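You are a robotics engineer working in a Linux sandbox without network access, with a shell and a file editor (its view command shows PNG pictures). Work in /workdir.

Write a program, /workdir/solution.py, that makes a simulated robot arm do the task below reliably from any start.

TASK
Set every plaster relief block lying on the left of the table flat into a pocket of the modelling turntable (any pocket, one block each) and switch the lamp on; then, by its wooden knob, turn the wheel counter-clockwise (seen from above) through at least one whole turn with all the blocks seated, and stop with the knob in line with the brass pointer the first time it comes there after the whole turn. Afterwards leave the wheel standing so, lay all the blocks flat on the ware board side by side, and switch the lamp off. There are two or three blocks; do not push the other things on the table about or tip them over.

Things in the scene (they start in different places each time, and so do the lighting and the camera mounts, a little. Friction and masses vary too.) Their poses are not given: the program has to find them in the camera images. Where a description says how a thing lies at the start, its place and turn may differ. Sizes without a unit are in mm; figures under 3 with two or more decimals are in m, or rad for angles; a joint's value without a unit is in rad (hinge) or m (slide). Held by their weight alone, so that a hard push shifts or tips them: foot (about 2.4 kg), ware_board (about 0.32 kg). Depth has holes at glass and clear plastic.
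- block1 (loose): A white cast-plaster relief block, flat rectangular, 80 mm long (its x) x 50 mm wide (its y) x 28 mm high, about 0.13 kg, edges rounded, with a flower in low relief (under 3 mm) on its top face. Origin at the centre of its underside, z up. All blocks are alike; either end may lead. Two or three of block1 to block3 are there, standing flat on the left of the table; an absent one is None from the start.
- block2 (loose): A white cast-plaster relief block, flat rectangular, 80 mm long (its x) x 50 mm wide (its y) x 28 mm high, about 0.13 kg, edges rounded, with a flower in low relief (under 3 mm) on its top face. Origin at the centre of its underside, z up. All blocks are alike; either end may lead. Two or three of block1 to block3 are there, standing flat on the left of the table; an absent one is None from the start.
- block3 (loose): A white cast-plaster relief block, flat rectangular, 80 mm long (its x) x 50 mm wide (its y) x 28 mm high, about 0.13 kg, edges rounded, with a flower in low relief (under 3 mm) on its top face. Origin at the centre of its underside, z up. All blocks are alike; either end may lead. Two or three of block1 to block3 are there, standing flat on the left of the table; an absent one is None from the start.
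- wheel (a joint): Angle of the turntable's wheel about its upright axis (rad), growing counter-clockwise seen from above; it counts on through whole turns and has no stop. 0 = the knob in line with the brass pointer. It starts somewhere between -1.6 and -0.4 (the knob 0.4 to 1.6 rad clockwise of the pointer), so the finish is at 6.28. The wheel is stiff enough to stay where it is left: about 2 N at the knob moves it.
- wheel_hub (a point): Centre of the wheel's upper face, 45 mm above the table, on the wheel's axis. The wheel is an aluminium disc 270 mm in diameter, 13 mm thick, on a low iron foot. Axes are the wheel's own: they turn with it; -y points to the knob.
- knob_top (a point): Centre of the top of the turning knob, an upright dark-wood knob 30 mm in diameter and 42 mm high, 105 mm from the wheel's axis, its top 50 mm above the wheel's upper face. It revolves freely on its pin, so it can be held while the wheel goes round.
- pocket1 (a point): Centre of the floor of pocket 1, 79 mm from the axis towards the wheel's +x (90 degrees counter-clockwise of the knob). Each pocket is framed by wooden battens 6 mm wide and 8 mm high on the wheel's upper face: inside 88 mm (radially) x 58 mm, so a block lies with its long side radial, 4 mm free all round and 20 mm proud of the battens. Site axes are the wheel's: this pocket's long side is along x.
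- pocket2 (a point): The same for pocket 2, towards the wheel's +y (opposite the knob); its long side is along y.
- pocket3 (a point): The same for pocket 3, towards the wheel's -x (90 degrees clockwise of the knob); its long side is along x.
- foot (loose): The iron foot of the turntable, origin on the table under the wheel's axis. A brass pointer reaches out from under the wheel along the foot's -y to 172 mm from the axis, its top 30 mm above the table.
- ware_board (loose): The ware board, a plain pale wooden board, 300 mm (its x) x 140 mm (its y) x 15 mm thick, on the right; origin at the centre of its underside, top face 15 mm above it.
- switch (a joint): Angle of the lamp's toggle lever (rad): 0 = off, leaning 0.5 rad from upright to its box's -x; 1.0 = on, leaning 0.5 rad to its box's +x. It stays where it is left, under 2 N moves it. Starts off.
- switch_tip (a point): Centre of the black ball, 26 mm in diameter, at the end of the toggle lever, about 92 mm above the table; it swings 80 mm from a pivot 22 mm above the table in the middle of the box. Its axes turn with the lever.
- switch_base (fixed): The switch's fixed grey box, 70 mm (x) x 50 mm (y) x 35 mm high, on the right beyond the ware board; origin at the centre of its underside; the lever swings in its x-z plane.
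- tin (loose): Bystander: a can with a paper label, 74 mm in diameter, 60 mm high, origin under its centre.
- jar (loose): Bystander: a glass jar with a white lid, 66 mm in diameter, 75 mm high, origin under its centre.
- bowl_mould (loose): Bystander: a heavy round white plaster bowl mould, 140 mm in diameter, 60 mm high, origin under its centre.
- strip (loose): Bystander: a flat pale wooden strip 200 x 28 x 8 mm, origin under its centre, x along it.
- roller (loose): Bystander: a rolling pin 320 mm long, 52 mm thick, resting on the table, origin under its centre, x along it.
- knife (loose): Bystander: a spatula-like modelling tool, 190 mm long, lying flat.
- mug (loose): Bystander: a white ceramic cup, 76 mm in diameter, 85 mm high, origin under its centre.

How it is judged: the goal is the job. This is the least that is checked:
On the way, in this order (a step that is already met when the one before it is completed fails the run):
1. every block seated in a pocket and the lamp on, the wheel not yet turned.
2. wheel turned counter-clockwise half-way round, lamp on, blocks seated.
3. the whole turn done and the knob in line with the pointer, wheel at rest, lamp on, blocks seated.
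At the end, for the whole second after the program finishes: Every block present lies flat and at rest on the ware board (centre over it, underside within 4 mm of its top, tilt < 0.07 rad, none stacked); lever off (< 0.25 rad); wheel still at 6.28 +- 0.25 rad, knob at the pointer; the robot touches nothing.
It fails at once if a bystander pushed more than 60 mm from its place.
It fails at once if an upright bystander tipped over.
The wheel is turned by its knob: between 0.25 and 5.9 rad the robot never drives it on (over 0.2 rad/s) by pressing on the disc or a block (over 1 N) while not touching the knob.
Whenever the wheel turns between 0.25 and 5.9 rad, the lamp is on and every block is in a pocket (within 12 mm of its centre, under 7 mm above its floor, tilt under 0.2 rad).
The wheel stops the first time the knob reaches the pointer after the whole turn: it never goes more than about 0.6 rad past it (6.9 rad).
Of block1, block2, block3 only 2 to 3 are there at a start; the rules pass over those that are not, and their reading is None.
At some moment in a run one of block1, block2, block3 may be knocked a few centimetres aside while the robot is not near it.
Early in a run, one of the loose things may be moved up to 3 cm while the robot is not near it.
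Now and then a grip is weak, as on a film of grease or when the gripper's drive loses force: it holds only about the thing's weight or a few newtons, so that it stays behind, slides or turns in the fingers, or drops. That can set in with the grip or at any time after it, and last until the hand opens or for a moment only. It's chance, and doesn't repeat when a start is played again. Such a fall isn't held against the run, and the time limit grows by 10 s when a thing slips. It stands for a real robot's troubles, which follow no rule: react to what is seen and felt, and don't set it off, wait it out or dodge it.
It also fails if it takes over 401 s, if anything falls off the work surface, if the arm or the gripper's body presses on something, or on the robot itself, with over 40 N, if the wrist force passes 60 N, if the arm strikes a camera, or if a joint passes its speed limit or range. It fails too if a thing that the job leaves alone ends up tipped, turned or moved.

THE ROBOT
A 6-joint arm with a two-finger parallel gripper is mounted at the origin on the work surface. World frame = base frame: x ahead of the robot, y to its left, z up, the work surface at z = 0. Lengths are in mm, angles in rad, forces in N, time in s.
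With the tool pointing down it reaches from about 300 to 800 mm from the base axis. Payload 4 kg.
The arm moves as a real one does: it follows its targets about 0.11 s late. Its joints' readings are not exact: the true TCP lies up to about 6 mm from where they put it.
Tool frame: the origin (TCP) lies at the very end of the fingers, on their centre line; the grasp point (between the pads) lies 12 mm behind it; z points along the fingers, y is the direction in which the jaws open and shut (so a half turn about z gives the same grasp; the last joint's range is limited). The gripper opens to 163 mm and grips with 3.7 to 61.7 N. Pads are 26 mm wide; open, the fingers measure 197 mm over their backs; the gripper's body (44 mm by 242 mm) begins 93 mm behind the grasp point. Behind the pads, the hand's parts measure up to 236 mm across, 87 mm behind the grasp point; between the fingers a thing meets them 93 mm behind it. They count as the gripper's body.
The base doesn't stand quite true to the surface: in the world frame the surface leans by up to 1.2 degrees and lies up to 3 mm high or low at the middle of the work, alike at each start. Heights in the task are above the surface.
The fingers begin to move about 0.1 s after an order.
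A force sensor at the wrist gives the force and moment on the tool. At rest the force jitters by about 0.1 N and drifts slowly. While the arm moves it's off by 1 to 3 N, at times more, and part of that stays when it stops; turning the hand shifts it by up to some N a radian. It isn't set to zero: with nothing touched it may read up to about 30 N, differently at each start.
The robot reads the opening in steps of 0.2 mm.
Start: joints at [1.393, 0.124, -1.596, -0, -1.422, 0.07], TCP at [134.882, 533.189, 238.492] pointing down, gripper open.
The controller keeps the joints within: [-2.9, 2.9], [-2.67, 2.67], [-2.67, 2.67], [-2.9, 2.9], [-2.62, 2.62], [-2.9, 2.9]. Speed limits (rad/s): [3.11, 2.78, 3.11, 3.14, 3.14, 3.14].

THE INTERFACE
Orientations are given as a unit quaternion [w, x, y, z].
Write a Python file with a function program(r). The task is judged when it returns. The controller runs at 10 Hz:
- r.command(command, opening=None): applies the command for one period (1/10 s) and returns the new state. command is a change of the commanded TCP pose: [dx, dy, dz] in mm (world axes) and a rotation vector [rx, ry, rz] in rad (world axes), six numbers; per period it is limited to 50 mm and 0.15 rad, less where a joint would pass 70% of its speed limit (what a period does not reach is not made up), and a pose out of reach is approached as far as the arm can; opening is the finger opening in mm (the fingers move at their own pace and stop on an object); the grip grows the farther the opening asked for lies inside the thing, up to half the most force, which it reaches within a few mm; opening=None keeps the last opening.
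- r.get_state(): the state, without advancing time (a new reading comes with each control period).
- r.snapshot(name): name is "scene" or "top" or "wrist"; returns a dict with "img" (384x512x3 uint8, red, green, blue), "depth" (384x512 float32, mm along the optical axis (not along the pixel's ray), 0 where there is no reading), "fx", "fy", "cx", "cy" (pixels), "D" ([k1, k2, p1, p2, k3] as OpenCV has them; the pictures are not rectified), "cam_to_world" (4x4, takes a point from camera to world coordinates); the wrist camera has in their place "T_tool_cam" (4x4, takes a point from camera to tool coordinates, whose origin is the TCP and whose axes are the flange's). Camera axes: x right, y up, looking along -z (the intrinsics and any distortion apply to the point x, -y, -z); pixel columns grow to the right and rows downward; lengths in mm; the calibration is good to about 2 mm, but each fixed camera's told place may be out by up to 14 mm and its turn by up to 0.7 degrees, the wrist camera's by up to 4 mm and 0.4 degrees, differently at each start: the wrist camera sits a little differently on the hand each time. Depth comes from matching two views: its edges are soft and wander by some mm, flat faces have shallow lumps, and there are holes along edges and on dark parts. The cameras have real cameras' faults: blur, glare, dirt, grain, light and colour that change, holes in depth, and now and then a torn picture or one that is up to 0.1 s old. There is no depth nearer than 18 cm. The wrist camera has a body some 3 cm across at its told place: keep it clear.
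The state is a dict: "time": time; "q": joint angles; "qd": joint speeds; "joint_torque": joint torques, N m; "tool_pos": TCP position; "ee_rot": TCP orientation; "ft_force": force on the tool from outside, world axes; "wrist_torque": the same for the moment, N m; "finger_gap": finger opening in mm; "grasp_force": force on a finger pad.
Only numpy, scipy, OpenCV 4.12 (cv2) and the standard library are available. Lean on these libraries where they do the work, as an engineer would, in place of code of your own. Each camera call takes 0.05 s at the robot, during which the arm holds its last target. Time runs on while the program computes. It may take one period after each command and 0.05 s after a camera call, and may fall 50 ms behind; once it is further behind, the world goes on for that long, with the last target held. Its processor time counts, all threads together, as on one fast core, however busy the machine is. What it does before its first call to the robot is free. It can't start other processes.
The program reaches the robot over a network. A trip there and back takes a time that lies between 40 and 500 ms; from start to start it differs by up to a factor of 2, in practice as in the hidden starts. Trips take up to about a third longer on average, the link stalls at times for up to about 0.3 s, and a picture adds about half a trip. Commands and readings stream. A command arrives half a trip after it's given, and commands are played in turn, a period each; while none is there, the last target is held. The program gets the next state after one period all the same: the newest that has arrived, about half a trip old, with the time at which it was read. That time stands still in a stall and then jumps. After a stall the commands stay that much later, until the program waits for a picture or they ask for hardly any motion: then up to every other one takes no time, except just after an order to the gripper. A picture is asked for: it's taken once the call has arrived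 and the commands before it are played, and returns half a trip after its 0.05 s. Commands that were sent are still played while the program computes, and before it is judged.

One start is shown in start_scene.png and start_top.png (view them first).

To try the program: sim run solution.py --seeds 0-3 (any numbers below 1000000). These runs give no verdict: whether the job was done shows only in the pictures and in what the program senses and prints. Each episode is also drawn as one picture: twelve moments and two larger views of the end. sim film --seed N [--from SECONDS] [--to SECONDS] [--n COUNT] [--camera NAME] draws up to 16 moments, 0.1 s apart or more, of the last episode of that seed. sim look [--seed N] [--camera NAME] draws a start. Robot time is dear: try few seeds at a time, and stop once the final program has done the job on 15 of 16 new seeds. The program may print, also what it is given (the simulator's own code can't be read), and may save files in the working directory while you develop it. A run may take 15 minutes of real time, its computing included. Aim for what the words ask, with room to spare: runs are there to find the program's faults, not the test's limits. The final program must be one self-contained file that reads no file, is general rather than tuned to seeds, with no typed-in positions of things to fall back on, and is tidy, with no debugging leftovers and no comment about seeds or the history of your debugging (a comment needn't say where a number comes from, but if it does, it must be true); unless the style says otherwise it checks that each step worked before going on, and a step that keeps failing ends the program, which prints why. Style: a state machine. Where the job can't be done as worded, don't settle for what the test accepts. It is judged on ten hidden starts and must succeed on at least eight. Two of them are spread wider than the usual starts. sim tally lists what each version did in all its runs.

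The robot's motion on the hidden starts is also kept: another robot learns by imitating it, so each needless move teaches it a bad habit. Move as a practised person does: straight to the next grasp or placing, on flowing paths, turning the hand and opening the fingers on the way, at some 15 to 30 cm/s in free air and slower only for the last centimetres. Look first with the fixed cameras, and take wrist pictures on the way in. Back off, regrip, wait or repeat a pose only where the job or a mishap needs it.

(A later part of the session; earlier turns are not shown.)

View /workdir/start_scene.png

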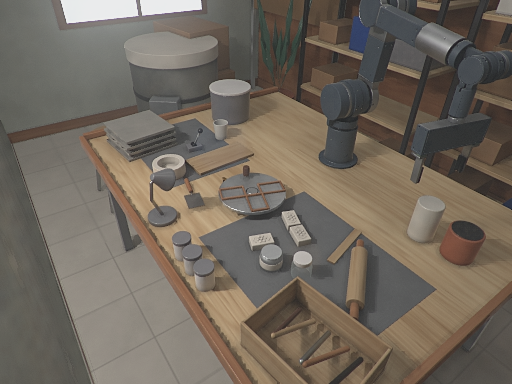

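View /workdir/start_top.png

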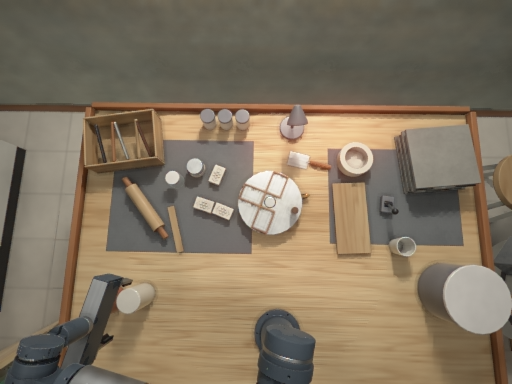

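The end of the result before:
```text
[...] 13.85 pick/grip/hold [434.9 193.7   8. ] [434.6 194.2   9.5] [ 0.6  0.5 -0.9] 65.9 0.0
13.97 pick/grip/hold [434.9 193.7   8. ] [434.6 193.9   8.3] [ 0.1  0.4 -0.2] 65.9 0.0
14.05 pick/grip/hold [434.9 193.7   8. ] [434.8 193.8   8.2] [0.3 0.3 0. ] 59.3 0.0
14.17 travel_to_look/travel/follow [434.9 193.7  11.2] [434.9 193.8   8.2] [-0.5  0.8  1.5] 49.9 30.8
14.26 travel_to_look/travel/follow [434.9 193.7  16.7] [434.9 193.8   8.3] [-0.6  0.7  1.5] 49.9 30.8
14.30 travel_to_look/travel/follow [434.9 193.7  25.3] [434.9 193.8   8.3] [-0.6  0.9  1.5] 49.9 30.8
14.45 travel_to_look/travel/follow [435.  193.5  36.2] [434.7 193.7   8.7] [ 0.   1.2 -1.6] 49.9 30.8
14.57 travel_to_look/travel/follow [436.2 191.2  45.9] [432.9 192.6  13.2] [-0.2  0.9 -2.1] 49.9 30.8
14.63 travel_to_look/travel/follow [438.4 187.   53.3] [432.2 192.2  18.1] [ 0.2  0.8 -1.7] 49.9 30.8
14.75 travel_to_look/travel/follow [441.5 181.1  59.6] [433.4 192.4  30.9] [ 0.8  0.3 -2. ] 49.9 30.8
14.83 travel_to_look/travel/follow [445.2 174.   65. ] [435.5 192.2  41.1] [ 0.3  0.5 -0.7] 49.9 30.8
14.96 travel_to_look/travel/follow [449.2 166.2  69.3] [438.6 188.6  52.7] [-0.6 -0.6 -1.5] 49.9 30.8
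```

```bash
cd /workdir; PYTHONPATH=dev python3 - <<'E'
from ed import Ed
with Ed() as rep:
    rep('KNOB_GRIP_FORCE = 4.0 ','KNOB_GRIP_FORCE = 5.0 ')
    rep('np.clip(14 - force[2], 4, 25)','np.clip(13 - force[2], 3, 25)')
    rep('''        """Moves the held knob along its circle, giving way to the forces so that the foot stays put."""''',
'''        """Moves the held knob along its circle, giving way to radial force. The pads creep down the
        knob all the way round, because even a slight pull upwards would let the foot slide."""''')
    rep('''        self.top_shift = np.zeros(2) ''','''        self.soundings = []             # the table under the hand, at each wrist picture
        self.top_shift = np.zeros(2) ''')
    rep('''            self.table = table
        return view
''','''            self.table = table
            self.soundings.append(table.lift(self.arm.state["tool_pos"]))
        return view

    def table_normal(self):
        """The table's lean as the arm's own positions give it, which is truer than one picture's."""
        offsets = np.array(self.soundings) - np.mean(self.soundings, axis=0)
        return plane_through(np.vstack([offsets, 20 * self.table.axes.T, -20 * self.table.axes.T])).normal
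''')
    rep('''        if not self.descend(wheel.face.pose(wheel.knob_centre()''','''        wheel.face = Plane(wheel.face.lift(wheel.knob_centre()), self.table_normal())
        if not self.descend(wheel.face.pose(wheel.knob_centre()''')
    rep('self.check_knob(wheel, 0.08)','self.check_knob(wheel, 0.1)')
    # contact height
    rep('''        self.empty_readings = 0

    def measured_pose''','''        self.empty_readings = 0
        self.contact_z = None                       # where something first bore on the hand since the last picture

    def measured_pose''')
    rep('''        shortfall = (self''','''        if self.contact_z is None and self.state["ft_force"][2] - self.free_force[2] > 6:
            self.contact_z = self.state["tool_pos"][2]
        shortfall = (self''')
    rep('''        self.free_force = self.state["ft_force"]
        measured''','''        self.free_force, self.contact_z = self.state["ft_force"], None
        measured''')
    rep('''        """Lowers the held block in a light grip; True if it got all the way down."""
        self.arm.opening = self.grasp.width - 0.7 * LIGHT
        arrived = self.descend(pose, force_limit=8)
        return not self.arm.lost_grip() and (arrived or self.arm.pose[2] < pose[2] + 3)
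''','''        """Lowers the held block in a light grip until it is down or meets something."""
        self.arm.opening = self.grasp.width - 0.7 * LIGHT
        self.descend(pose, force_limit=8)
''')
    rep('''        if not (self.travel_to_look(self.grasp.pose, 50) and self.lower_block(self.grasp.pose)):
            return self.carrying_failed(State.PUT_BACK)
''','''        if not self.travel_to_look(self.grasp.pose, 50):
            return self.carrying_failed(State.PUT_BACK)
        self.lower_block(self.grasp.pose)
''')
    rep('        arrived = self.lower_block(pose)\n','        self.lower_block(pose)\n')
    rep('''        held = self.arm.release(self.grasp.opening)
''','''        arrived = self.arm.pose[2] < pose[2] + 3
        held = self.arm.release(self.grasp.opening)
        arrived = arrived and (self.arm.contact_z is None or self.arm.contact_z < pose[2] + 3)
''')
    rep('''        grasp = self.best_grasp(view, block)
''','''        if block.astray and self.accept_as_placed(block):
            return State.CHOOSE
        grasp = self.best_grasp(view, block)
''')
    rep('''    def relocate(self''','''    def accept_as_placed(self, block):
        """Gives a block its place if it is seen to lie well in a free one."""
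        support, slack = (BOARD_HEIGHT, 9) if self.turned else (WHEEL_HEIGHT, 5)
        if block.top.slope > 0.06 or abs(self.table.height(block.centre) - support - BLOCK_HEIGHT) > 2:
            return False
        for index in self.free_places():
            centre, yaw = self.place(index)
            if np.abs(local(block.centre, centre, yaw)).max() < slack and abs(wrap(block.yaw - yaw, np.pi)) < 0.15:
                block.place, block.astray = index, False
                self.report("the block lies well after all")
                return True
        return False

    def relocate(self''')
    rep('''    def is_placed_one(''','''    def free_places(self):
        return set(range(len(self.blocks)) if self.turned else (1, 2, 3)) - {block.place for block in self.blocks}

    def is_placed_one(''')
    rep('min({1, 2, 3} - {block.place for block in self.blocks}, key','min(self.free_places(), key')
    rep('max(set(range(len(self.blocks))) - {block.place for block in self.blocks},','max(self.free_places(),')
    rep('''        return self.check_placed(view, table.raised(WHEEL_HEIGHT)) and not self.add_blocks(view, table)
''','''        left_over = self.blocks_on_the_left(view, table)
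        if left_over and self.check_placed(view, table.raised(WHEEL_HEIGHT)):
            self.blocks += left_over[:3 - len(self.blocks)]
        return all(block.place is not None for block in self.blocks)
''')
    rep('''    def add_blocks(self, view, table):
        """Notes the blocks that a top picture shows on the left of the table; True if there are new ones."""
        spots, known = work_area(7), len(self.blocks)
''','''    def blocks_on_the_left(self, view, table):
        spots = work_area(7)
''')
    rep('''        for face in find_blocks_roughly(view, table, spots)[:3 - known]:
            self.blocks.append(Block(top.lift(face.centre), face.yaw, top))
        return len(self.blocks) > known
''','''        return [Block(top.lift(face.centre), face.yaw, top) for face in find_blocks_roughly(view, table, spots)[:3]]
''')
    rep('''        self.blocks = []
        self.add_blocks(view, table)
''','''        self.blocks = self.blocks_on_the_left(view, table)
''')
s=open('dev/wrap.py').read()
s=s.replace('#HOOK','''ck=S.Job.check_knob
def ck2(j,w,t):
    print('        knob err',w and round(S.wrap(w.knob-j.finish),3),w and np.round(w.centre,1));return ck(j,w,t)
S.Job.check_knob=ck2
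lk=S.Job.lead_knob
def lk2(j): print('        centre',np.round(j.wheel.centre,1),'angle',round(j.wheel.knob-j.finish+6.283,2));return lk(j)
S.Job.lead_knob=lk2
#HOOK''')
open('dev/wrap.py','w').write(s)
E
sim run dev/wrap.py --seeds 1-4; python3 dev/s.py -4 -3 -2 -1
```

```text
seed 1: ran (89.66 s, 0.44 s of it while the program computed)
  peaks (forces smoothed over 0.04 s; joint_speed as a share of its limit): {'wrist_N': 15.63, 'joint_speed': 0.36}
  printed:
       0.0 s  found 3 blocks, the wheel, the board and the switch
       9.8 s  a block lies in pocket 2
      18.9 s  a block lies in pocket 3
      28.1 s  a block lies in pocket 1
      35.2 s  the lamp is on
            centre [610.3   5.6] angle -0.6
      47.6 s  the knob stands at the pointer
            knob err 0.011 [610.5   6.5]
      56.4 s  a block lies on the board
      62.6 s  a block slipped out of the fingers
      70.6 s  a block lies on the board
      80.8 s  a block lies on the board
            knob err 0.028 [612.4   7.1]
      86.3 s  the lamp is off
            knob err 0.045 [613.    6.5]
      88.0 s  the job is done
    data/r1799220389_32213.pkl
seed 2: ran (84.93 s, 0.38 s of it while the program computed)
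  peaks (forces smoothed over 0.04 s; joint_speed as a share of its limit): {'wrist_N': 16.58, 'joint_speed': 0.28}
  printed:
       0.0 s  found 3 blocks, the wheel, the board and the switch
      10.4 s  a block lies in pocket 3
      19.3 s  a block lies in pocket 1
      29.4 s  a block lies in pocket 2
      36.2 s  the lamp is on
            centre [532.7 -91.5] angle -1.58
      49.2 s  the knob stands at the pointer
            knob err -0.043 [531.  -91.6]
      57.6 s  a block lies on the board
      67.0 s  a block lies on the board
      75.9 s  a block lies on the board
            knob err -0.053 [536.  -92.2]
      81.4 s  the lamp is off
            knob err -0.047 [537.3 -90.9]
      83.2 s  the job is done
    data/r1799220370_34049.pkl
seed 3: ran (88.74 s, 0.33 s of it while the program computed)
  peaks (forces smoothed over 0.04 s; joint_speed as a share of its limit): {'wrist_N': 25.47, 'joint_speed': 0.44}
  printed:
       0.0 s  found 3 blocks, the wheel, the board and the switch
       9.4 s  a block lies in pocket 3
      17.6 s  a block lies in pocket 1
      27.0 s  a block lies in pocket 2
      36.5 s  the lamp is on
            centre [612.9  68.7] angle -1.49
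      50.0 s  the knob stands at the pointer
            knob err -0.02 [613.   66.9]
      58.5 s  a block did not go down cleanly
      60.3 s  the block lies well after all
      70.2 s  a block lies on the board
      79.8 s  a block lies on the board
            knob err -0.026 [612.3  66.9]
      85.2 s  the lamp is off
            knob err -0.026 [611.7  66.9]
      86.9 s  the job is done
    data/r1799220378_35260.pkl
seed 4: ran (80.33 s, 0.43 s of it while the program computed)
  peaks (forces smoothed over 0.04 s; joint_speed as a share of its limit): {'wrist_N': 13.44, 'joint_speed': 0.34}
  printed:
       0.0 s  found 3 blocks, the wheel, the board and the switch
       9.6 s  a block lies in pocket 2
      17.6 s  a block lies in pocket 3
      25.8 s  a block lies in pocket 1
      32.0 s  the lamp is on
            centre [619.7  11.7] angle -1.23
      44.8 s  the knob stands at the pointer
            knob err 0.005 [619.3  11.5]
      53.0 s  a block lies on the board
      62.6 s  a block lies on the board
      71.5 s  a block lies on the board
            knob err -0.033 [627.4   6.5]
      76.9 s  the lamp is off
            knob err -0.037 [628.1   5.2]
      78.6 s  the job is done
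    data/r1799220360_32483.pkl
seed 1 drawn, picture: /workdir/pics/film_24_1.png
seed 2 drawn, picture: /workdir/pics/film_24_2.png
seed 3 drawn, picture: /workdir/pics/film_24_3.png
seed 4 drawn, picture: /workdir/pics/film_24_4.png
4 run
--- -4 mount [-1.4  1.3 -3.6]
8.2 seat/set_down/lower_block [-1.8 -0.3 -2.2] [ 1.3  2.2 -0.7] gap 49.9 grip 16.5
16.3 seat/set_down/lower_block [ 0.  -0.2 -1.5] [1.7 1.2 0.6] gap 49.9 grip 14.6
24.4 seat/set_down/lower_block [-0.3 -1.7 -1.3] [1.9 2.1 0.1] gap 49.9 grip 14.0
30.6 switch/follow [-6.  -0.9  0. ] [0.6 1.7 8.1] gap 25.4 grip 4.5
37.3 crank/lk2/lead_knob [-4.5 -5.9 -0.1] [ 7.7  8.8 12.3] gap 29.6 grip 5.8
44.6 crank [-2.2  3.6 10.2] [-1.2  3.9 11.4] gap 29.6 grip 5.7
51.6 lay/set_down/lower_block [-0.2 -0.  -1.7] [1.7 1.8 0.2] gap 49.9 grip 13.6
61.2 lay/set_down/lower_block [ 0.2 -0.6 -1.5] [1.9 1.5 0.5] gap 49.9 grip 15.3
70.1 lay/set_down/lower_block [-0.5 -1.1 -2.1] [ 1.   1.3 -0.5] gap 50.1 grip 18.5
75.5 switch/follow [ 0.3 -2.4  0.1] [7.  3.8 5.9] gap 25.4 grip 4.5
--- -3 mount [ 2.3  0.7 -1.5]
9.0 seat/set_down/lower_block [-0.4 -0.7 -2.4] [ 1.3  0.7 -0.4] gap 49.9 grip 13.7
17.8 seat/set_down/lower_block [-0.2 -1.4 -1.8] [0.9 1.9 0.5] gap 49.9 grip 16.1
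28.0 seat/set_down/lower_block [-0.7 -0.7 -2.4] [ 2.   0.9 -0.7] gap 49.9 grip 13.7
34.8 switch/follow [-6.2 -5.7  0. ] [4.  1.5 5.1] gap 25.4 grip 4.5
41.5 crank/lk2/lead_knob [ -7.3 -10.   -0.7] [ 5.  14.1 12.5] gap 29.6 grip 3.8
56.2 lay/set_down/lower_block [-1.8 -0.4 -2.8] [ 0.9  1.5 -0.9] gap 49.9 grip 13.8
65.6 lay/set_down/lower_block [-0.6 -0.4 -2.2] [ 0.8  1.  -0.3] gap 49.9 grip 13.8
74.5 lay/set_down/lower_block [-1.4 -0.6 -2.3] [ 0.6  1.7 -0.5] gap 49.9 grip 16.0
80.0 switch/follow [-0.3 -1.2  0. ] [5.5 1.5 6.6] gap 25.4 grip 4.5
--- -2 mount [-0.6  1.3  1.1]
8.1 seat/set_down/lower_block [-0.7 -0.7 -2.2] [ 1.3  0.8 -0.2] gap 49.9 grip 16.0
16.2 seat/set_down/lower_block [-0.4 -1.  -2.6] [ 0.4  2.1 -0.2] gap 49.9 grip 13.6
25.6 seat/set_down/lower_block [-0.5 -0.8 -3.2] [2.7 1.2 0.1] gap 49.9 grip 13.8
35.1 switch/follow [-5.7 -5.9 -0.7] [3.4 0.8 5.4] gap 25.4 grip 4.5
42.2 crank/lk2/lead_knob [-4.7 -6.4 -0.4] [ 6.7  7.1 11.6] gap 29.6 grip 5.3
49.7 crank [-2.1 -1.   8.2] [-1.7  2.3  8.8] gap 29.6 grip 5.3
57.2 lay/set_down/lower_block [-0.8 -1.5 -3. ] [ 0.5  0.7 -1. ] gap 49.9 grip 12.6
58.4 lay/set_down [-6.5  0.3 24.1] [-4.3  3.8 25.3] gap 49.9 grip 13.3
68.8 lay/set_down/lower_block [-1.2 -1.  -1.5] [ 0.8  0.9 -0. ] gap 49.9 grip 13.6
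78.4 lay/set_down/lower_block [-0.6 -1.3 -2.6] [0.5 0.4 0.6] gap 49.9 grip 13.4
83.9 switch/follow [-0.2 -5.5  0. ] [5.6 2.4 7. ] gap 25.4 grip 4.5
--- -1 mount [ 1.1  4.  -0.3]
8.4 seat/set_down/lower_block [-0.8 -1.2 -1.5] [ 0.4  0.6 -1. ] gap 49.9 grip 14.0
17.4 seat/set_down/lower_block [-1.6  0.1 -1. ] [ 0.4  1.4 -0.4] gap 49.9 grip 13.6
26.8 seat/set_down/lower_block [-1.6 -1.2 -2.2] [ 0.1  0.9 -0. ] gap 49.9 grip 16.6
33.8 switch/follow [-8.2 -4.6  0. ] [-0.5  0.9  8.7] gap 25.4 grip 4.5
40.7 crank/lk2/lead_knob [-7.  -8.6  0.1] [ 5.4  9.3 13.8] gap 29.6 grip 5.0
47.4 crank [-3.7  9.2  9.6] [-3.2  9.6 10.1] gap 29.6 grip 5.8
47.7 pick/travel_to_look/travel/follow [-4.  -1.7 -1.1] [ 0.7  9.1 10.3] gap 65.9 grip 0.0
55.0 lay/set_down/lower_block [-1.4 -0.9 -1.4] [-0.1  2.   0.1] gap 49.9 grip 14.1
69.2 lay/set_down/lower_block [-1.5  0.4 -1.9] [-0.3  2.2 -0.1] gap 49.9 grip 13.5
79.4 lay/set_down/lower_block [-1.3  0.3 -1.8] [-0.   1.7  0.2] gap 50.1 grip 17.5
84.9 switch/follow [-0.9 -0.1  0.3] [4.6 2.4 8. ] gap 25.4 grip 4.5
```

View /workdir/pics/film_24_3.png

```bash
cd /workdir; cat > dev/path.py <<'E'
from lib import *
# plan view, height and speed of the hand
rows=[]
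for k in sys.argv[1:]:
    log,pics=load(int(k));P=np.array([l['cmd'] for l in log]);t=np.array([l['time'] for l in log]);Q=np.array([l['q'] for l in log])
    im=np.full((450,2000,3),255,np.uint8)
    cv2.polylines(im,[np.c_[(550-P[:,1])*.5,(800-P[:,0])*.7].astype(np.int32)],False,(0,0,0))
    X=600+t*1400/t[-1];v=np.r_[0,np.linalg.norm(np.diff(P,axis=0),axis=1)*10]
    for y,c in((200-P[:,2]*.8,(200,0,0)),(340-v*.45,(0,0,200)),(395-(Q[:,0]-Q[:,5])*18,(0,150,0))):cv2.polylines(im,[np.c_[X,y].astype(np.int32)],False,c)
    rows.append(im)
cv2.imwrite('dev/m.png',np.vstack(rows))
E
python3 dev/path.py -4 -3 -2
```

View /workdir/dev/m.png

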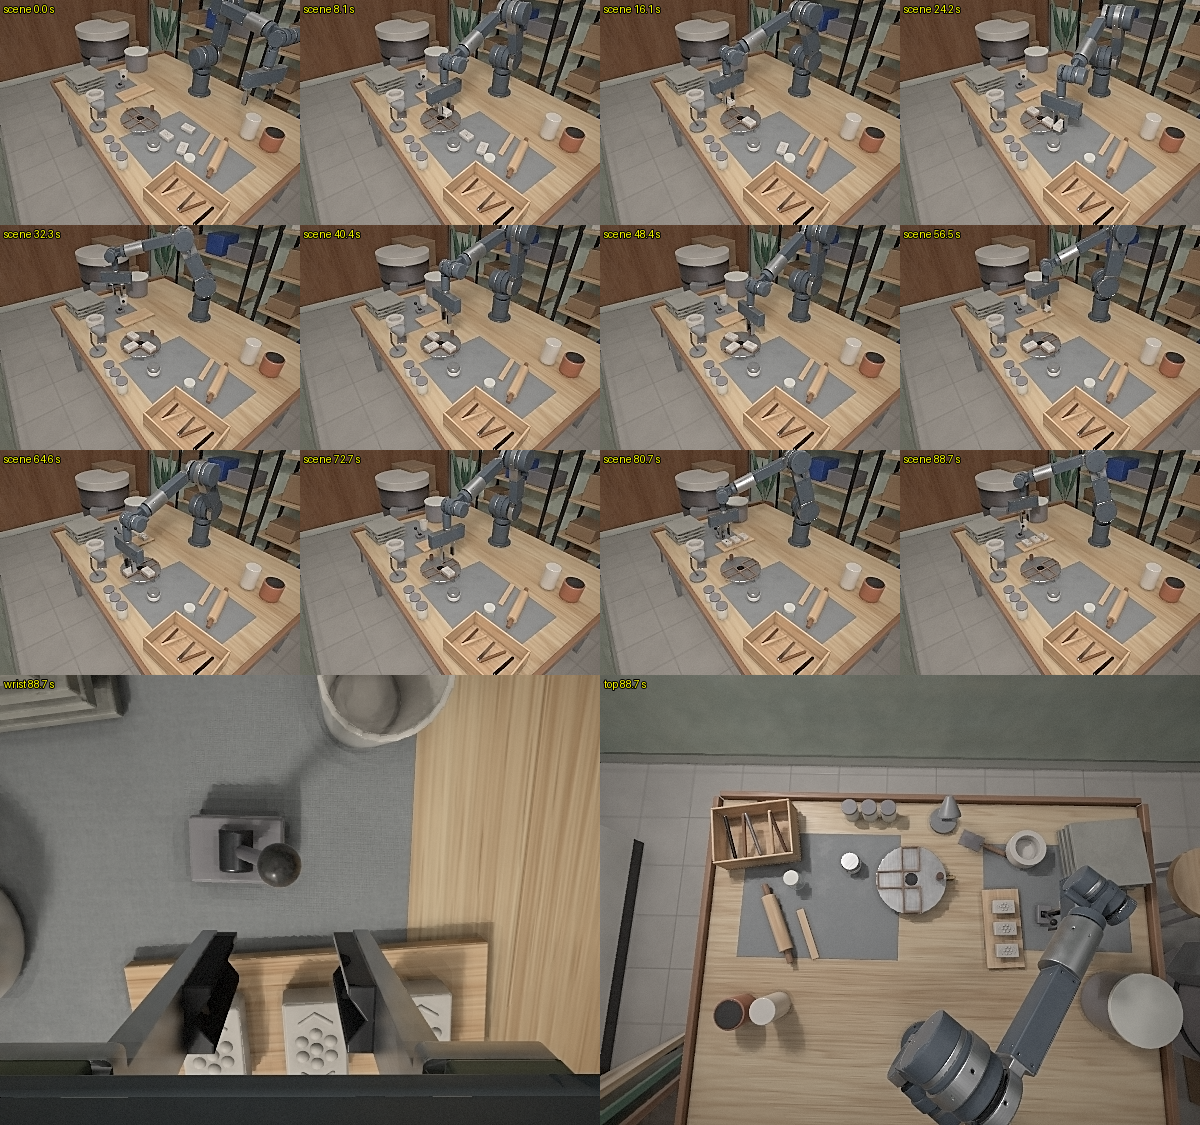

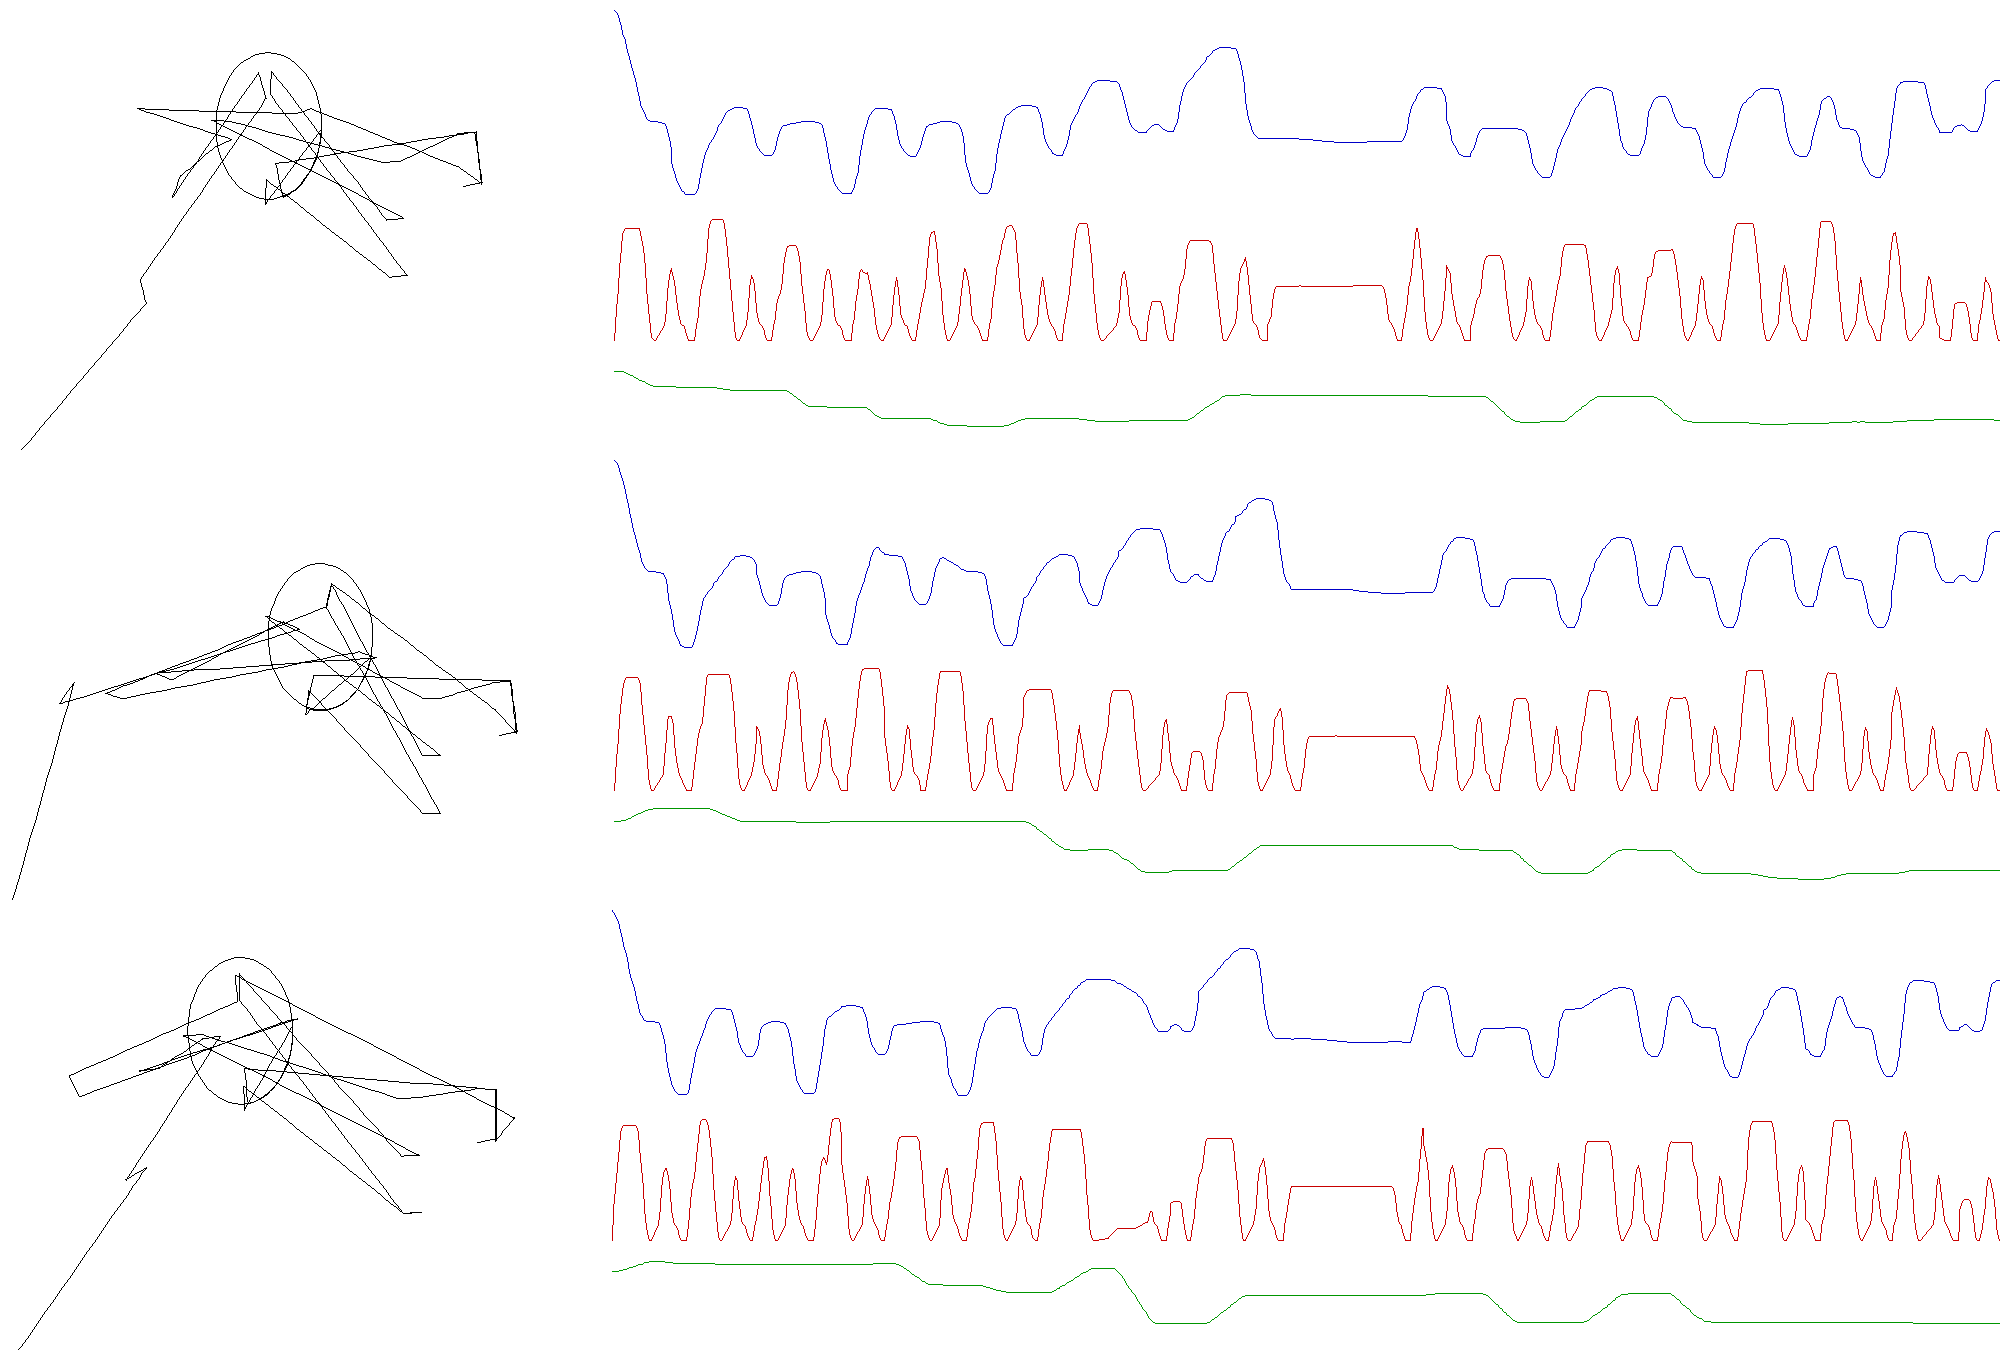

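```bash
cd /workdir; PYTHONPATH=dev python3 - <<'E'
from ed import Ed
with Ed() as rep:
    rep('''        neutral = bearing(position)
        options = [y for y in neutral + wrap(yaw - neutral, np.pi) + np.pi * np.arange(-1, 2) if abs(y - neutral) < 2.3]
''','''        neutral = bearing(position) + 0.08
        options = [y for y in neutral + wrap(yaw - neutral, np.pi) + np.pi * np.arange(-1, 2)
                   if abs(y - neutral) < (2.7 if abs(y - self.pose[3]) < 0.5 and distance(position, self.pose) < 90 else 2.2)]
''')
    rep('''LOOK_BACK = 35.0            # the wrist camera sees best what lies just ahead of the fingers
''','')
    rep('''        """Goes to where the wrist camera has the target pose in plain view."""
        return self.travel(np.r_[target[:2] - LOOK_BACK * unit(target[3]), target[2] + height + self.stand_off,
                                 target[3], self.table.tilt], opening)''','''        """Goes to look at the target pose. The wrist camera sees best just ahead of the fingers,
        so the hand stays a little behind it, less so where that would mean going past."""
        ahead = unit(target[3])
        back = 35.0 if distance(target, self.arm.pose) < 60 else 25 + 10 * ahead @ unit(bearing(target - self.arm.pose))
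        return self.travel(np.r_[target[:2] - back * ahead, target[2] + height + self.stand_off,
                                 target[3], self.table.tilt], opening)''')
    rep('spot = (self.wheel.centre[0] - 20,','spot = (self.wheel.centre[0] - 30,')
    rep('''    if match.agreement < 0.6 or match.seen < 0.08:
''','''    frames = best_match([battens], match.centre[None], np.array([match.yaw]), 0, 0)
    if match.agreement < 0.6 or frames.agreement < 0.4 or frames.seen < 0.05:
''')
    rep('''    for _ in range(5):
        values = readings(centres, yaws)''','''    for _ in range(5 if step or yaw_step else 1):
        values = readings(centres, yaws)''')
    rep('centres, yaws = grid(centre, 2.1 * step, step), yaw + yaw_step * np.arange(-2, 3)',
        'centres, yaws = centre + step * grid((0, 0), 2, 1), yaw + yaw_step * np.arange(-2, 3)')
    rep('0.03), 1e-3, 0.03)','0.03), 0, 0.03)')
    rep('bearings, 1e-3, 0.02','bearings, 0, 0.02')
    rep('''    return boxes[np.argmax(scores)] if max(scores, default=0) > 0.15 else None
''','''    if max(scores, default=0) < 0.15:
        return None
    box = boxes[np.argmax(scores)]
    ends = [tall(grid(box.centre + side * 25 * unit(box.yaw), 20, 4)[None]).mean() for side in (1, -1)]
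    box.yaw += np.pi * (ends[0] > ends[1])
    return box
''')
    rep('''"""The switch's box in a top picture. Unlike a cup or a bowl it has no tall wall round it."""''',
        '''"""The switch's box in a top picture, its yaw pointing away from the lever.
    Unlike a cup or a bowl it has no tall wall round it."""''')
    rep('''        side = (self.on_bearing is not None) * (1 if self.lamp_on else -1)
        ball = self.box.centre + side * LEVER''','''        ball = self.box.centre + (1 if self.lamp_on else -1) * LEVER''')
s=open('dev/wrap.py').read()
hook='''
import random
random.seed()
stp=S.Arm.step
D={'n':0,'at':None,'left':0,'g':None,'k':0}
def step(a,pose):
    j=a.robot.job
    if j.grasp is not D['g']:
        D['g']=j.grasp;D['k']=0
        D['at']=random.randint(7,22) if j.grasp and D['n']<4 and random.random()<.6 else None
    D['k']+=1
    if D['at']==D['k']: D['left']=2;D['n']+=1;print('        FORCED DROP',np.round(pose[:3]))
    if D['left']>0:
        D['left']-=1;o=a.opening;a.opening=j.grasp.width+3 if j.grasp else o;stp(a,pose);a.opening=o
    else: stp(a,pose)
S.Arm.step=step
'''
open('dev/drop.py','w').write(s.replace('#HOOK',hook))
E
cat > dev/a.py <<'E'
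from lib import *
o=S.best_match
for k in range(-4,0):
    log,pics=load(k);R=[]
    def bm(*a):
        m=o(*a)
        if a[3]==0 and a[4]==0:R.append((round(m.agreement,2),round(m.seen,2)))
        return m
    S.best_match=bm
    for p in pics[2:]:
        if p['tag'] in('seat','crank'):v,t=view(p);S.find_wheel(v,t,p['ctx']['wheel'])
    s=pics[1];v=S.View(s,s['cam_to_world'],True);p=v.cloud(3);t=S.Plane((0,0,0)).fitted(p[S.distance(p,(0,0))<850],35,2.5)
    print(R,S.find_switch_roughly(v,t,S.grid((500,-520),(250,150),7)),pics[-1]['ctx']['on_bearing'])
E
python3 dev/a.py; sim run dev/drop.py --seeds 5-7 | grep -v "knob err"
```

```text
[(0.96, 0.38), (0.95, 0.32), (1.0, 0.2), (0.91, 0.61)] Match(centre=array([ 562.1, -401.4]), yaw=np.float64(0.0984375), agreement=0.977515459060669, seen=0.66351318359375) 6.425372807179587
[(1.0, 0.35), (0.96, 0.39), (0.99, 0.33), (0.93, 0.64)] Match(centre=array([ 445.3, -474.9]), yaw=np.float64(0.032812499999999994), agreement=0.9351726174354553, seen=0.6693239212036133) 6.436310307179586
[(0.99, 0.34), (0.95, 0.38), (0.99, 0.33), (0.93, 0.6)] Match(centre=array([ 498.2, -451.8]), yaw=np.float64(6.225967653589793), agreement=0.9513114094734192, seen=0.643541693687439) 6.272247807179586
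[(0.99, 0.35), (0.9, 0.32), (0.99, 0.23), (0.89, 0.54)] Match(centre=array([ 493.9, -501.6]), yaw=np.float64(0.25156249999999997), agreement=0.9770281314849854, seen=0.620483934879303) 6.512872807179586
seed 5: ran (147.37 s, 0.67 s of it while the program computed)
  peaks (forces smoothed over 0.04 s; joint_speed as a share of its limit): {'wrist_N': 15.25, 'joint_speed': 0.47}
  printed:
       0.0 s  found 3 blocks, the wheel, the board and the switch
            FORCED DROP [470. 351.  67.]
       7.4 s  a block slipped out of the fingers
            FORCED DROP [579. 224. 105.]
      15.2 s  a block slipped out of the fingers
      23.5 s  a block lies in pocket 3
      31.4 s  a block lies in pocket 1
      40.9 s  a block lies in pocket 2
      48.7 s  the lamp is on
            centre [602.5 134.6] angle -1.54
      62.9 s  the knob stands at the pointer
            FORCED DROP [501. 101.  88.]
      69.2 s  a block slipped out of the fingers
      75.8 s  a block slipped out of the fingers
      84.3 s  a block lies on the board
      94.0 s  a block has left its place
      94.0 s  the place for a block is not free
     109.1 s  a block lies on the board
            FORCED DROP [ 496. -151.  114.]
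     117.7 s  a block slipped out of the fingers
     127.1 s  a block lies on the board
     138.1 s  a block lies on the board
     143.8 s  the lamp is off
     145.5 s  the job is done
    data/r1799220710_33630.pkl
seed 6: stopped at 33.07 s: the arm or the gripper's body pressed on something with over 40 N (arm upper on table_c0) (33.07 s, 0.25 s of it while the program computed)
  peaks (forces smoothed over 0.04 s; joint_speed as a share of its limit): {'wrist_N': 2.35, 'joint_speed': 0.64}
  printed:
       0.0 s  found 2 blocks, the wheel, the board and the switch
            FORCED DROP [610. 189.  76.]
       7.1 s  a block slipped out of the fingers
       8.5 s  the missing block is not under the hand
      16.3 s  the missing block is not under the hand
      19.8 s  the missing block is not seen from the top
      25.7 s  a block is not where it was
      28.8 s  a block is not where it was
      30.1 s  the missing block is not under the hand
    Traceback (most recent call last):
      File "/workdir/dev/drop.py", line 42, in program
        try: w.job.run()
             ~~~~~~~~~^^
      File "solution.py", line 687, in run
        state = getattr(self, state.name.lower())()
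      File "solution.py", line 935, in search_from_top
        self.travel_to_switch()
        ~~~~~~~~~~~~~~~~~~~~~^^
      File "solution.py", line 1239, in travel_to_switch
        return self.travel_to_look(self.table.pose(ball, PIVOT_HEIGHT + LEVER_LENGTH, yaw), 45, BALL_OPENING)
               ~~~~~~~~~~~~~~~~~~~^^^^^^^^^^^^^^^^^^^^^^^^^^^^^^^^^^^^^^^^^^^^^^^^^^^^^^^^^^^^^^^^^^^^^^^^^^^
      File "solution.py", line 1233, in travel_to_look
        return self.travel(np.r_[target[:2] - back * ahead, target[2] + height + self.stand_off,
               ~~~~~~~~~~~^^^^^^^^^^^^^^^^^^^^^^^^^^^^^^^^^^^^^^^^^^^^^^^^^^^^^^^^^^^^^^^^^^^^^^
      File "solution.py", line 1226, in travel
        return self.arm.follow(timed(rounded(corners), gentle_start=rising), opening)
               ~~~~~~~~~~~~~~~^^^^^^^^^^^^^^^^^^^^^^^^^^^^^^^^^^^^^^^^^^^^^^^^^^^^^^^
      File "solution.py", line 591, in follow
        self.step(pose)
        ~~~~~~~~~^^^^^^
      File "/workdir/dev/drop.py", line 26, in step
        else: stp(a,pose)
              ~~~^^^^^^^^
      File "solution.py", line 552, in step
        self.state = self.robot.command([*(pose - self.pose)[:3], *turn], self.opening)
                     ~~~~~~~~~~~~~~~~~~^^^^^^^^^^^^^^^^^^^^^^^^^^^^^^^^^^^^^^^^^^^^^^^^
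      File "/workdir/dev/drop.py", line 33, in command
        st=s.r.command(c,opening);f=sys._getframe(1);names=[]
    Over: ended
    data/r1799220506_35988.pkl
seed 7: ran (89.39 s, 0.61 s of it while the program computed)
  peaks (forces smoothed over 0.04 s; joint_speed as a share of its limit): {'wrist_N': 29.94, 'joint_speed': 0.45}
  printed:
       0.0 s  found 2 blocks, the wheel, the board and the switch
       9.2 s  a block lies in pocket 3
            FORCED DROP [658. 121. 111.]
      16.6 s  the place for a block is not free
      16.8 s  a block slipped out of the fingers
            FORCED DROP [650.  82. 113.]
      23.3 s  the place for a block is not free
      23.9 s  a block slipped out of the fingers
            FORCED DROP [684.  91.  71.]
      32.1 s  a block did not go down cleanly
      33.8 s  the block lies well after all
      41.0 s  the lamp is on
            centre [606.9  71.6] angle -1.07
      54.0 s  the knob stands at the pointer
            FORCED DROP [ 442. -146.   89.]
      60.2 s  a block slipped out of the fingers
      68.9 s  a block lies on the board
      78.8 s  a block did not go down cleanly
      80.5 s  the block lies well after all
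      85.8 s  the lamp is off
      87.7 s  the job is done
    data/r1799220603_31700.pkl
seed 5 drawn, picture: /workdir/pics/film_27_5.png
seed 6 drawn, picture: /workdir/pics/film_27_6.png
seed 7 drawn, picture: /workdir/pics/film_27_7.png
3 run
```

```bash
cd /workdir; cat > dev/a.py <<'E'
from lib import *
log,pics=load(-3);verbose()
print([(i,p['name'],p['tag'],round(p['state']['time']),p['state']['tool_pos']) for i,p in enumerate(pics)])
sheet(pics[2:10])
for i in (3,5):
    p=pics[i];v,t=view(p);print(S.find_blocks(v,t,p['ctx']['missing'].centre,180))
for l in log[-40::3]:print(l['cmd'],l['tool_pos'],l['q'])
E
python3 dev/a.py
```

View /workdir/dev/m.png

```text
[(0, 'wrist', 'program', 0, array([134.9, 533.1, 238.2])), (1, 'top', 'run', 0, array([134.9, 533.2, 238.4])), (2, 'wrist', 'pick', 4, array([615.7, 238.8,  98.8])), (3, 'wrist', 'search', 8, array([584.7,  75.8, 168.3])), (4, 'top', 'run', 13, array([ 388.3, -428.9,  153.9])), (5, 'wrist', 'search', 16, array([655.4, 214.9, 166.2])), (6, 'top', 'run', 20, array([ 387.8, -429.2,  152.2])), (7, 'wrist', 'search', 24, array([655.5, 215.2, 167.6])), (8, 'wrist', 'pick', 26, array([699.9, 338.6, 124.1])), (9, 'wrist', 'search', 27, array([693.2, 353.3, 165.4])), (10, 'wrist', 'pick', 29, array([805.5, 305.6, 134.3])), (11, 'wrist', 'search', 30, array([805.9, 300.4, 149. ]))]
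    m 36 [585.  186.2] 1.192 ag 0.97 seen 0.84
    m 326 [543.9  34.3] 3.030 ag 0.53 seen 0.54
    m 152 [499.2 -30. ] 1.291 ag 0.43 seen 0.56
    m 25 [557.7 -30.4] 1.302 ag 0.56 seen 0.17
    m 4 [646.8 201. ] 1.247 ag 0.58 seen 0.48
    m 134 [499.3 -29.8] 1.291 ag 0.42 seen 0.56
    m 275 [545.9  32.9] 0.120 ag 0.49 seen 0.59
    m 94 [499.4 -30.2] 1.291 ag 0.43 seen 0.55
    m 26 [564.1  -6.7] 1.312 ag 0.50 seen 0.24
[Block(centre=array([585. , 186.2,  24. ]), yaw=1.1921875, top=<solution.Plane object at 0x7fc750353460>, place=None, astray=False, located=True)]
    m 33 [589.  187.5] 1.192 ag 0.96 seen 0.81
    m 29 [718. 340.] 0.164 ag 0.69 seen 0.42
    m 3 [587.1  32. ] -0.077 ag 0.85 seen 0.26
[Block(centre=array([589. , 187.5,  24.8]), yaw=1.1921875, top=<solution.Plane object at 0x7fc750353850>, place=None, astray=False, located=True)]
[871.9 330.1 146.3] [805.3 307.1 136.7] [ 0.4  1.4 -0.  -0.  -1.8  1.7]
[814.9 308.8 138.6] [805.6 305.3 134.3] [ 0.4  1.4 -0.  -0.  -1.8  1.7]
[852.4 321.5 155.6] [807.2 305.2 133.1] [ 0.4  1.3 -0.  -0.  -1.7  1.7]
[871.7 328.1 164.4] [803.9 300.7 147.1] [ 0.4  1.3 -0.1 -0.  -1.7  1.7]
[872.3 328.3 164.6] [806.8 300.7 144.3] [ 0.4  1.4  0.  -0.  -1.8  1.7]
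[794.3 280.2 149.2] [802.2 298.5 152.4] [ 0.4  1.4  0.1 -0.  -1.8  1.7]
[762.4 224.5 149.7] [790.3 275.5 146.8] [ 0.4  1.6  0.4 -0.  -2.   1.6]
[722.7 155.1 150.3] [762.6 225.9 149.8] [ 0.3  1.8  0.8 -0.  -2.1  1.6]
[682.9  85.6 150.9] [723.4 157.2 149. ] [ 0.3  1.9  1.  -0.  -2.2  1.5]
[643.1  16.1 151.5] [684.9  89.6 150. ] [ 0.2  2.   1.3 -0.  -2.3  1.5]
[603.3 -53.4 152.1] [644.1  18.2 150.8] [ 0.1  2.1  1.4 -0.  -2.4  1.4]
[ 563.5 -122.9  152.6] [602.3 -55.3 151.4] [-0.   2.2  1.5 -0.  -2.5  1.3]
[ 523.7 -192.5  153.2] [ 567. -117.  152.] [-0.1  2.2  1.6 -0.  -2.5  1.2]
[ 483.9 -262.   153.8] [ 524.1 -192.2  152.6] [-0.3  2.3  1.7 -0.  -2.6  1. ]
```

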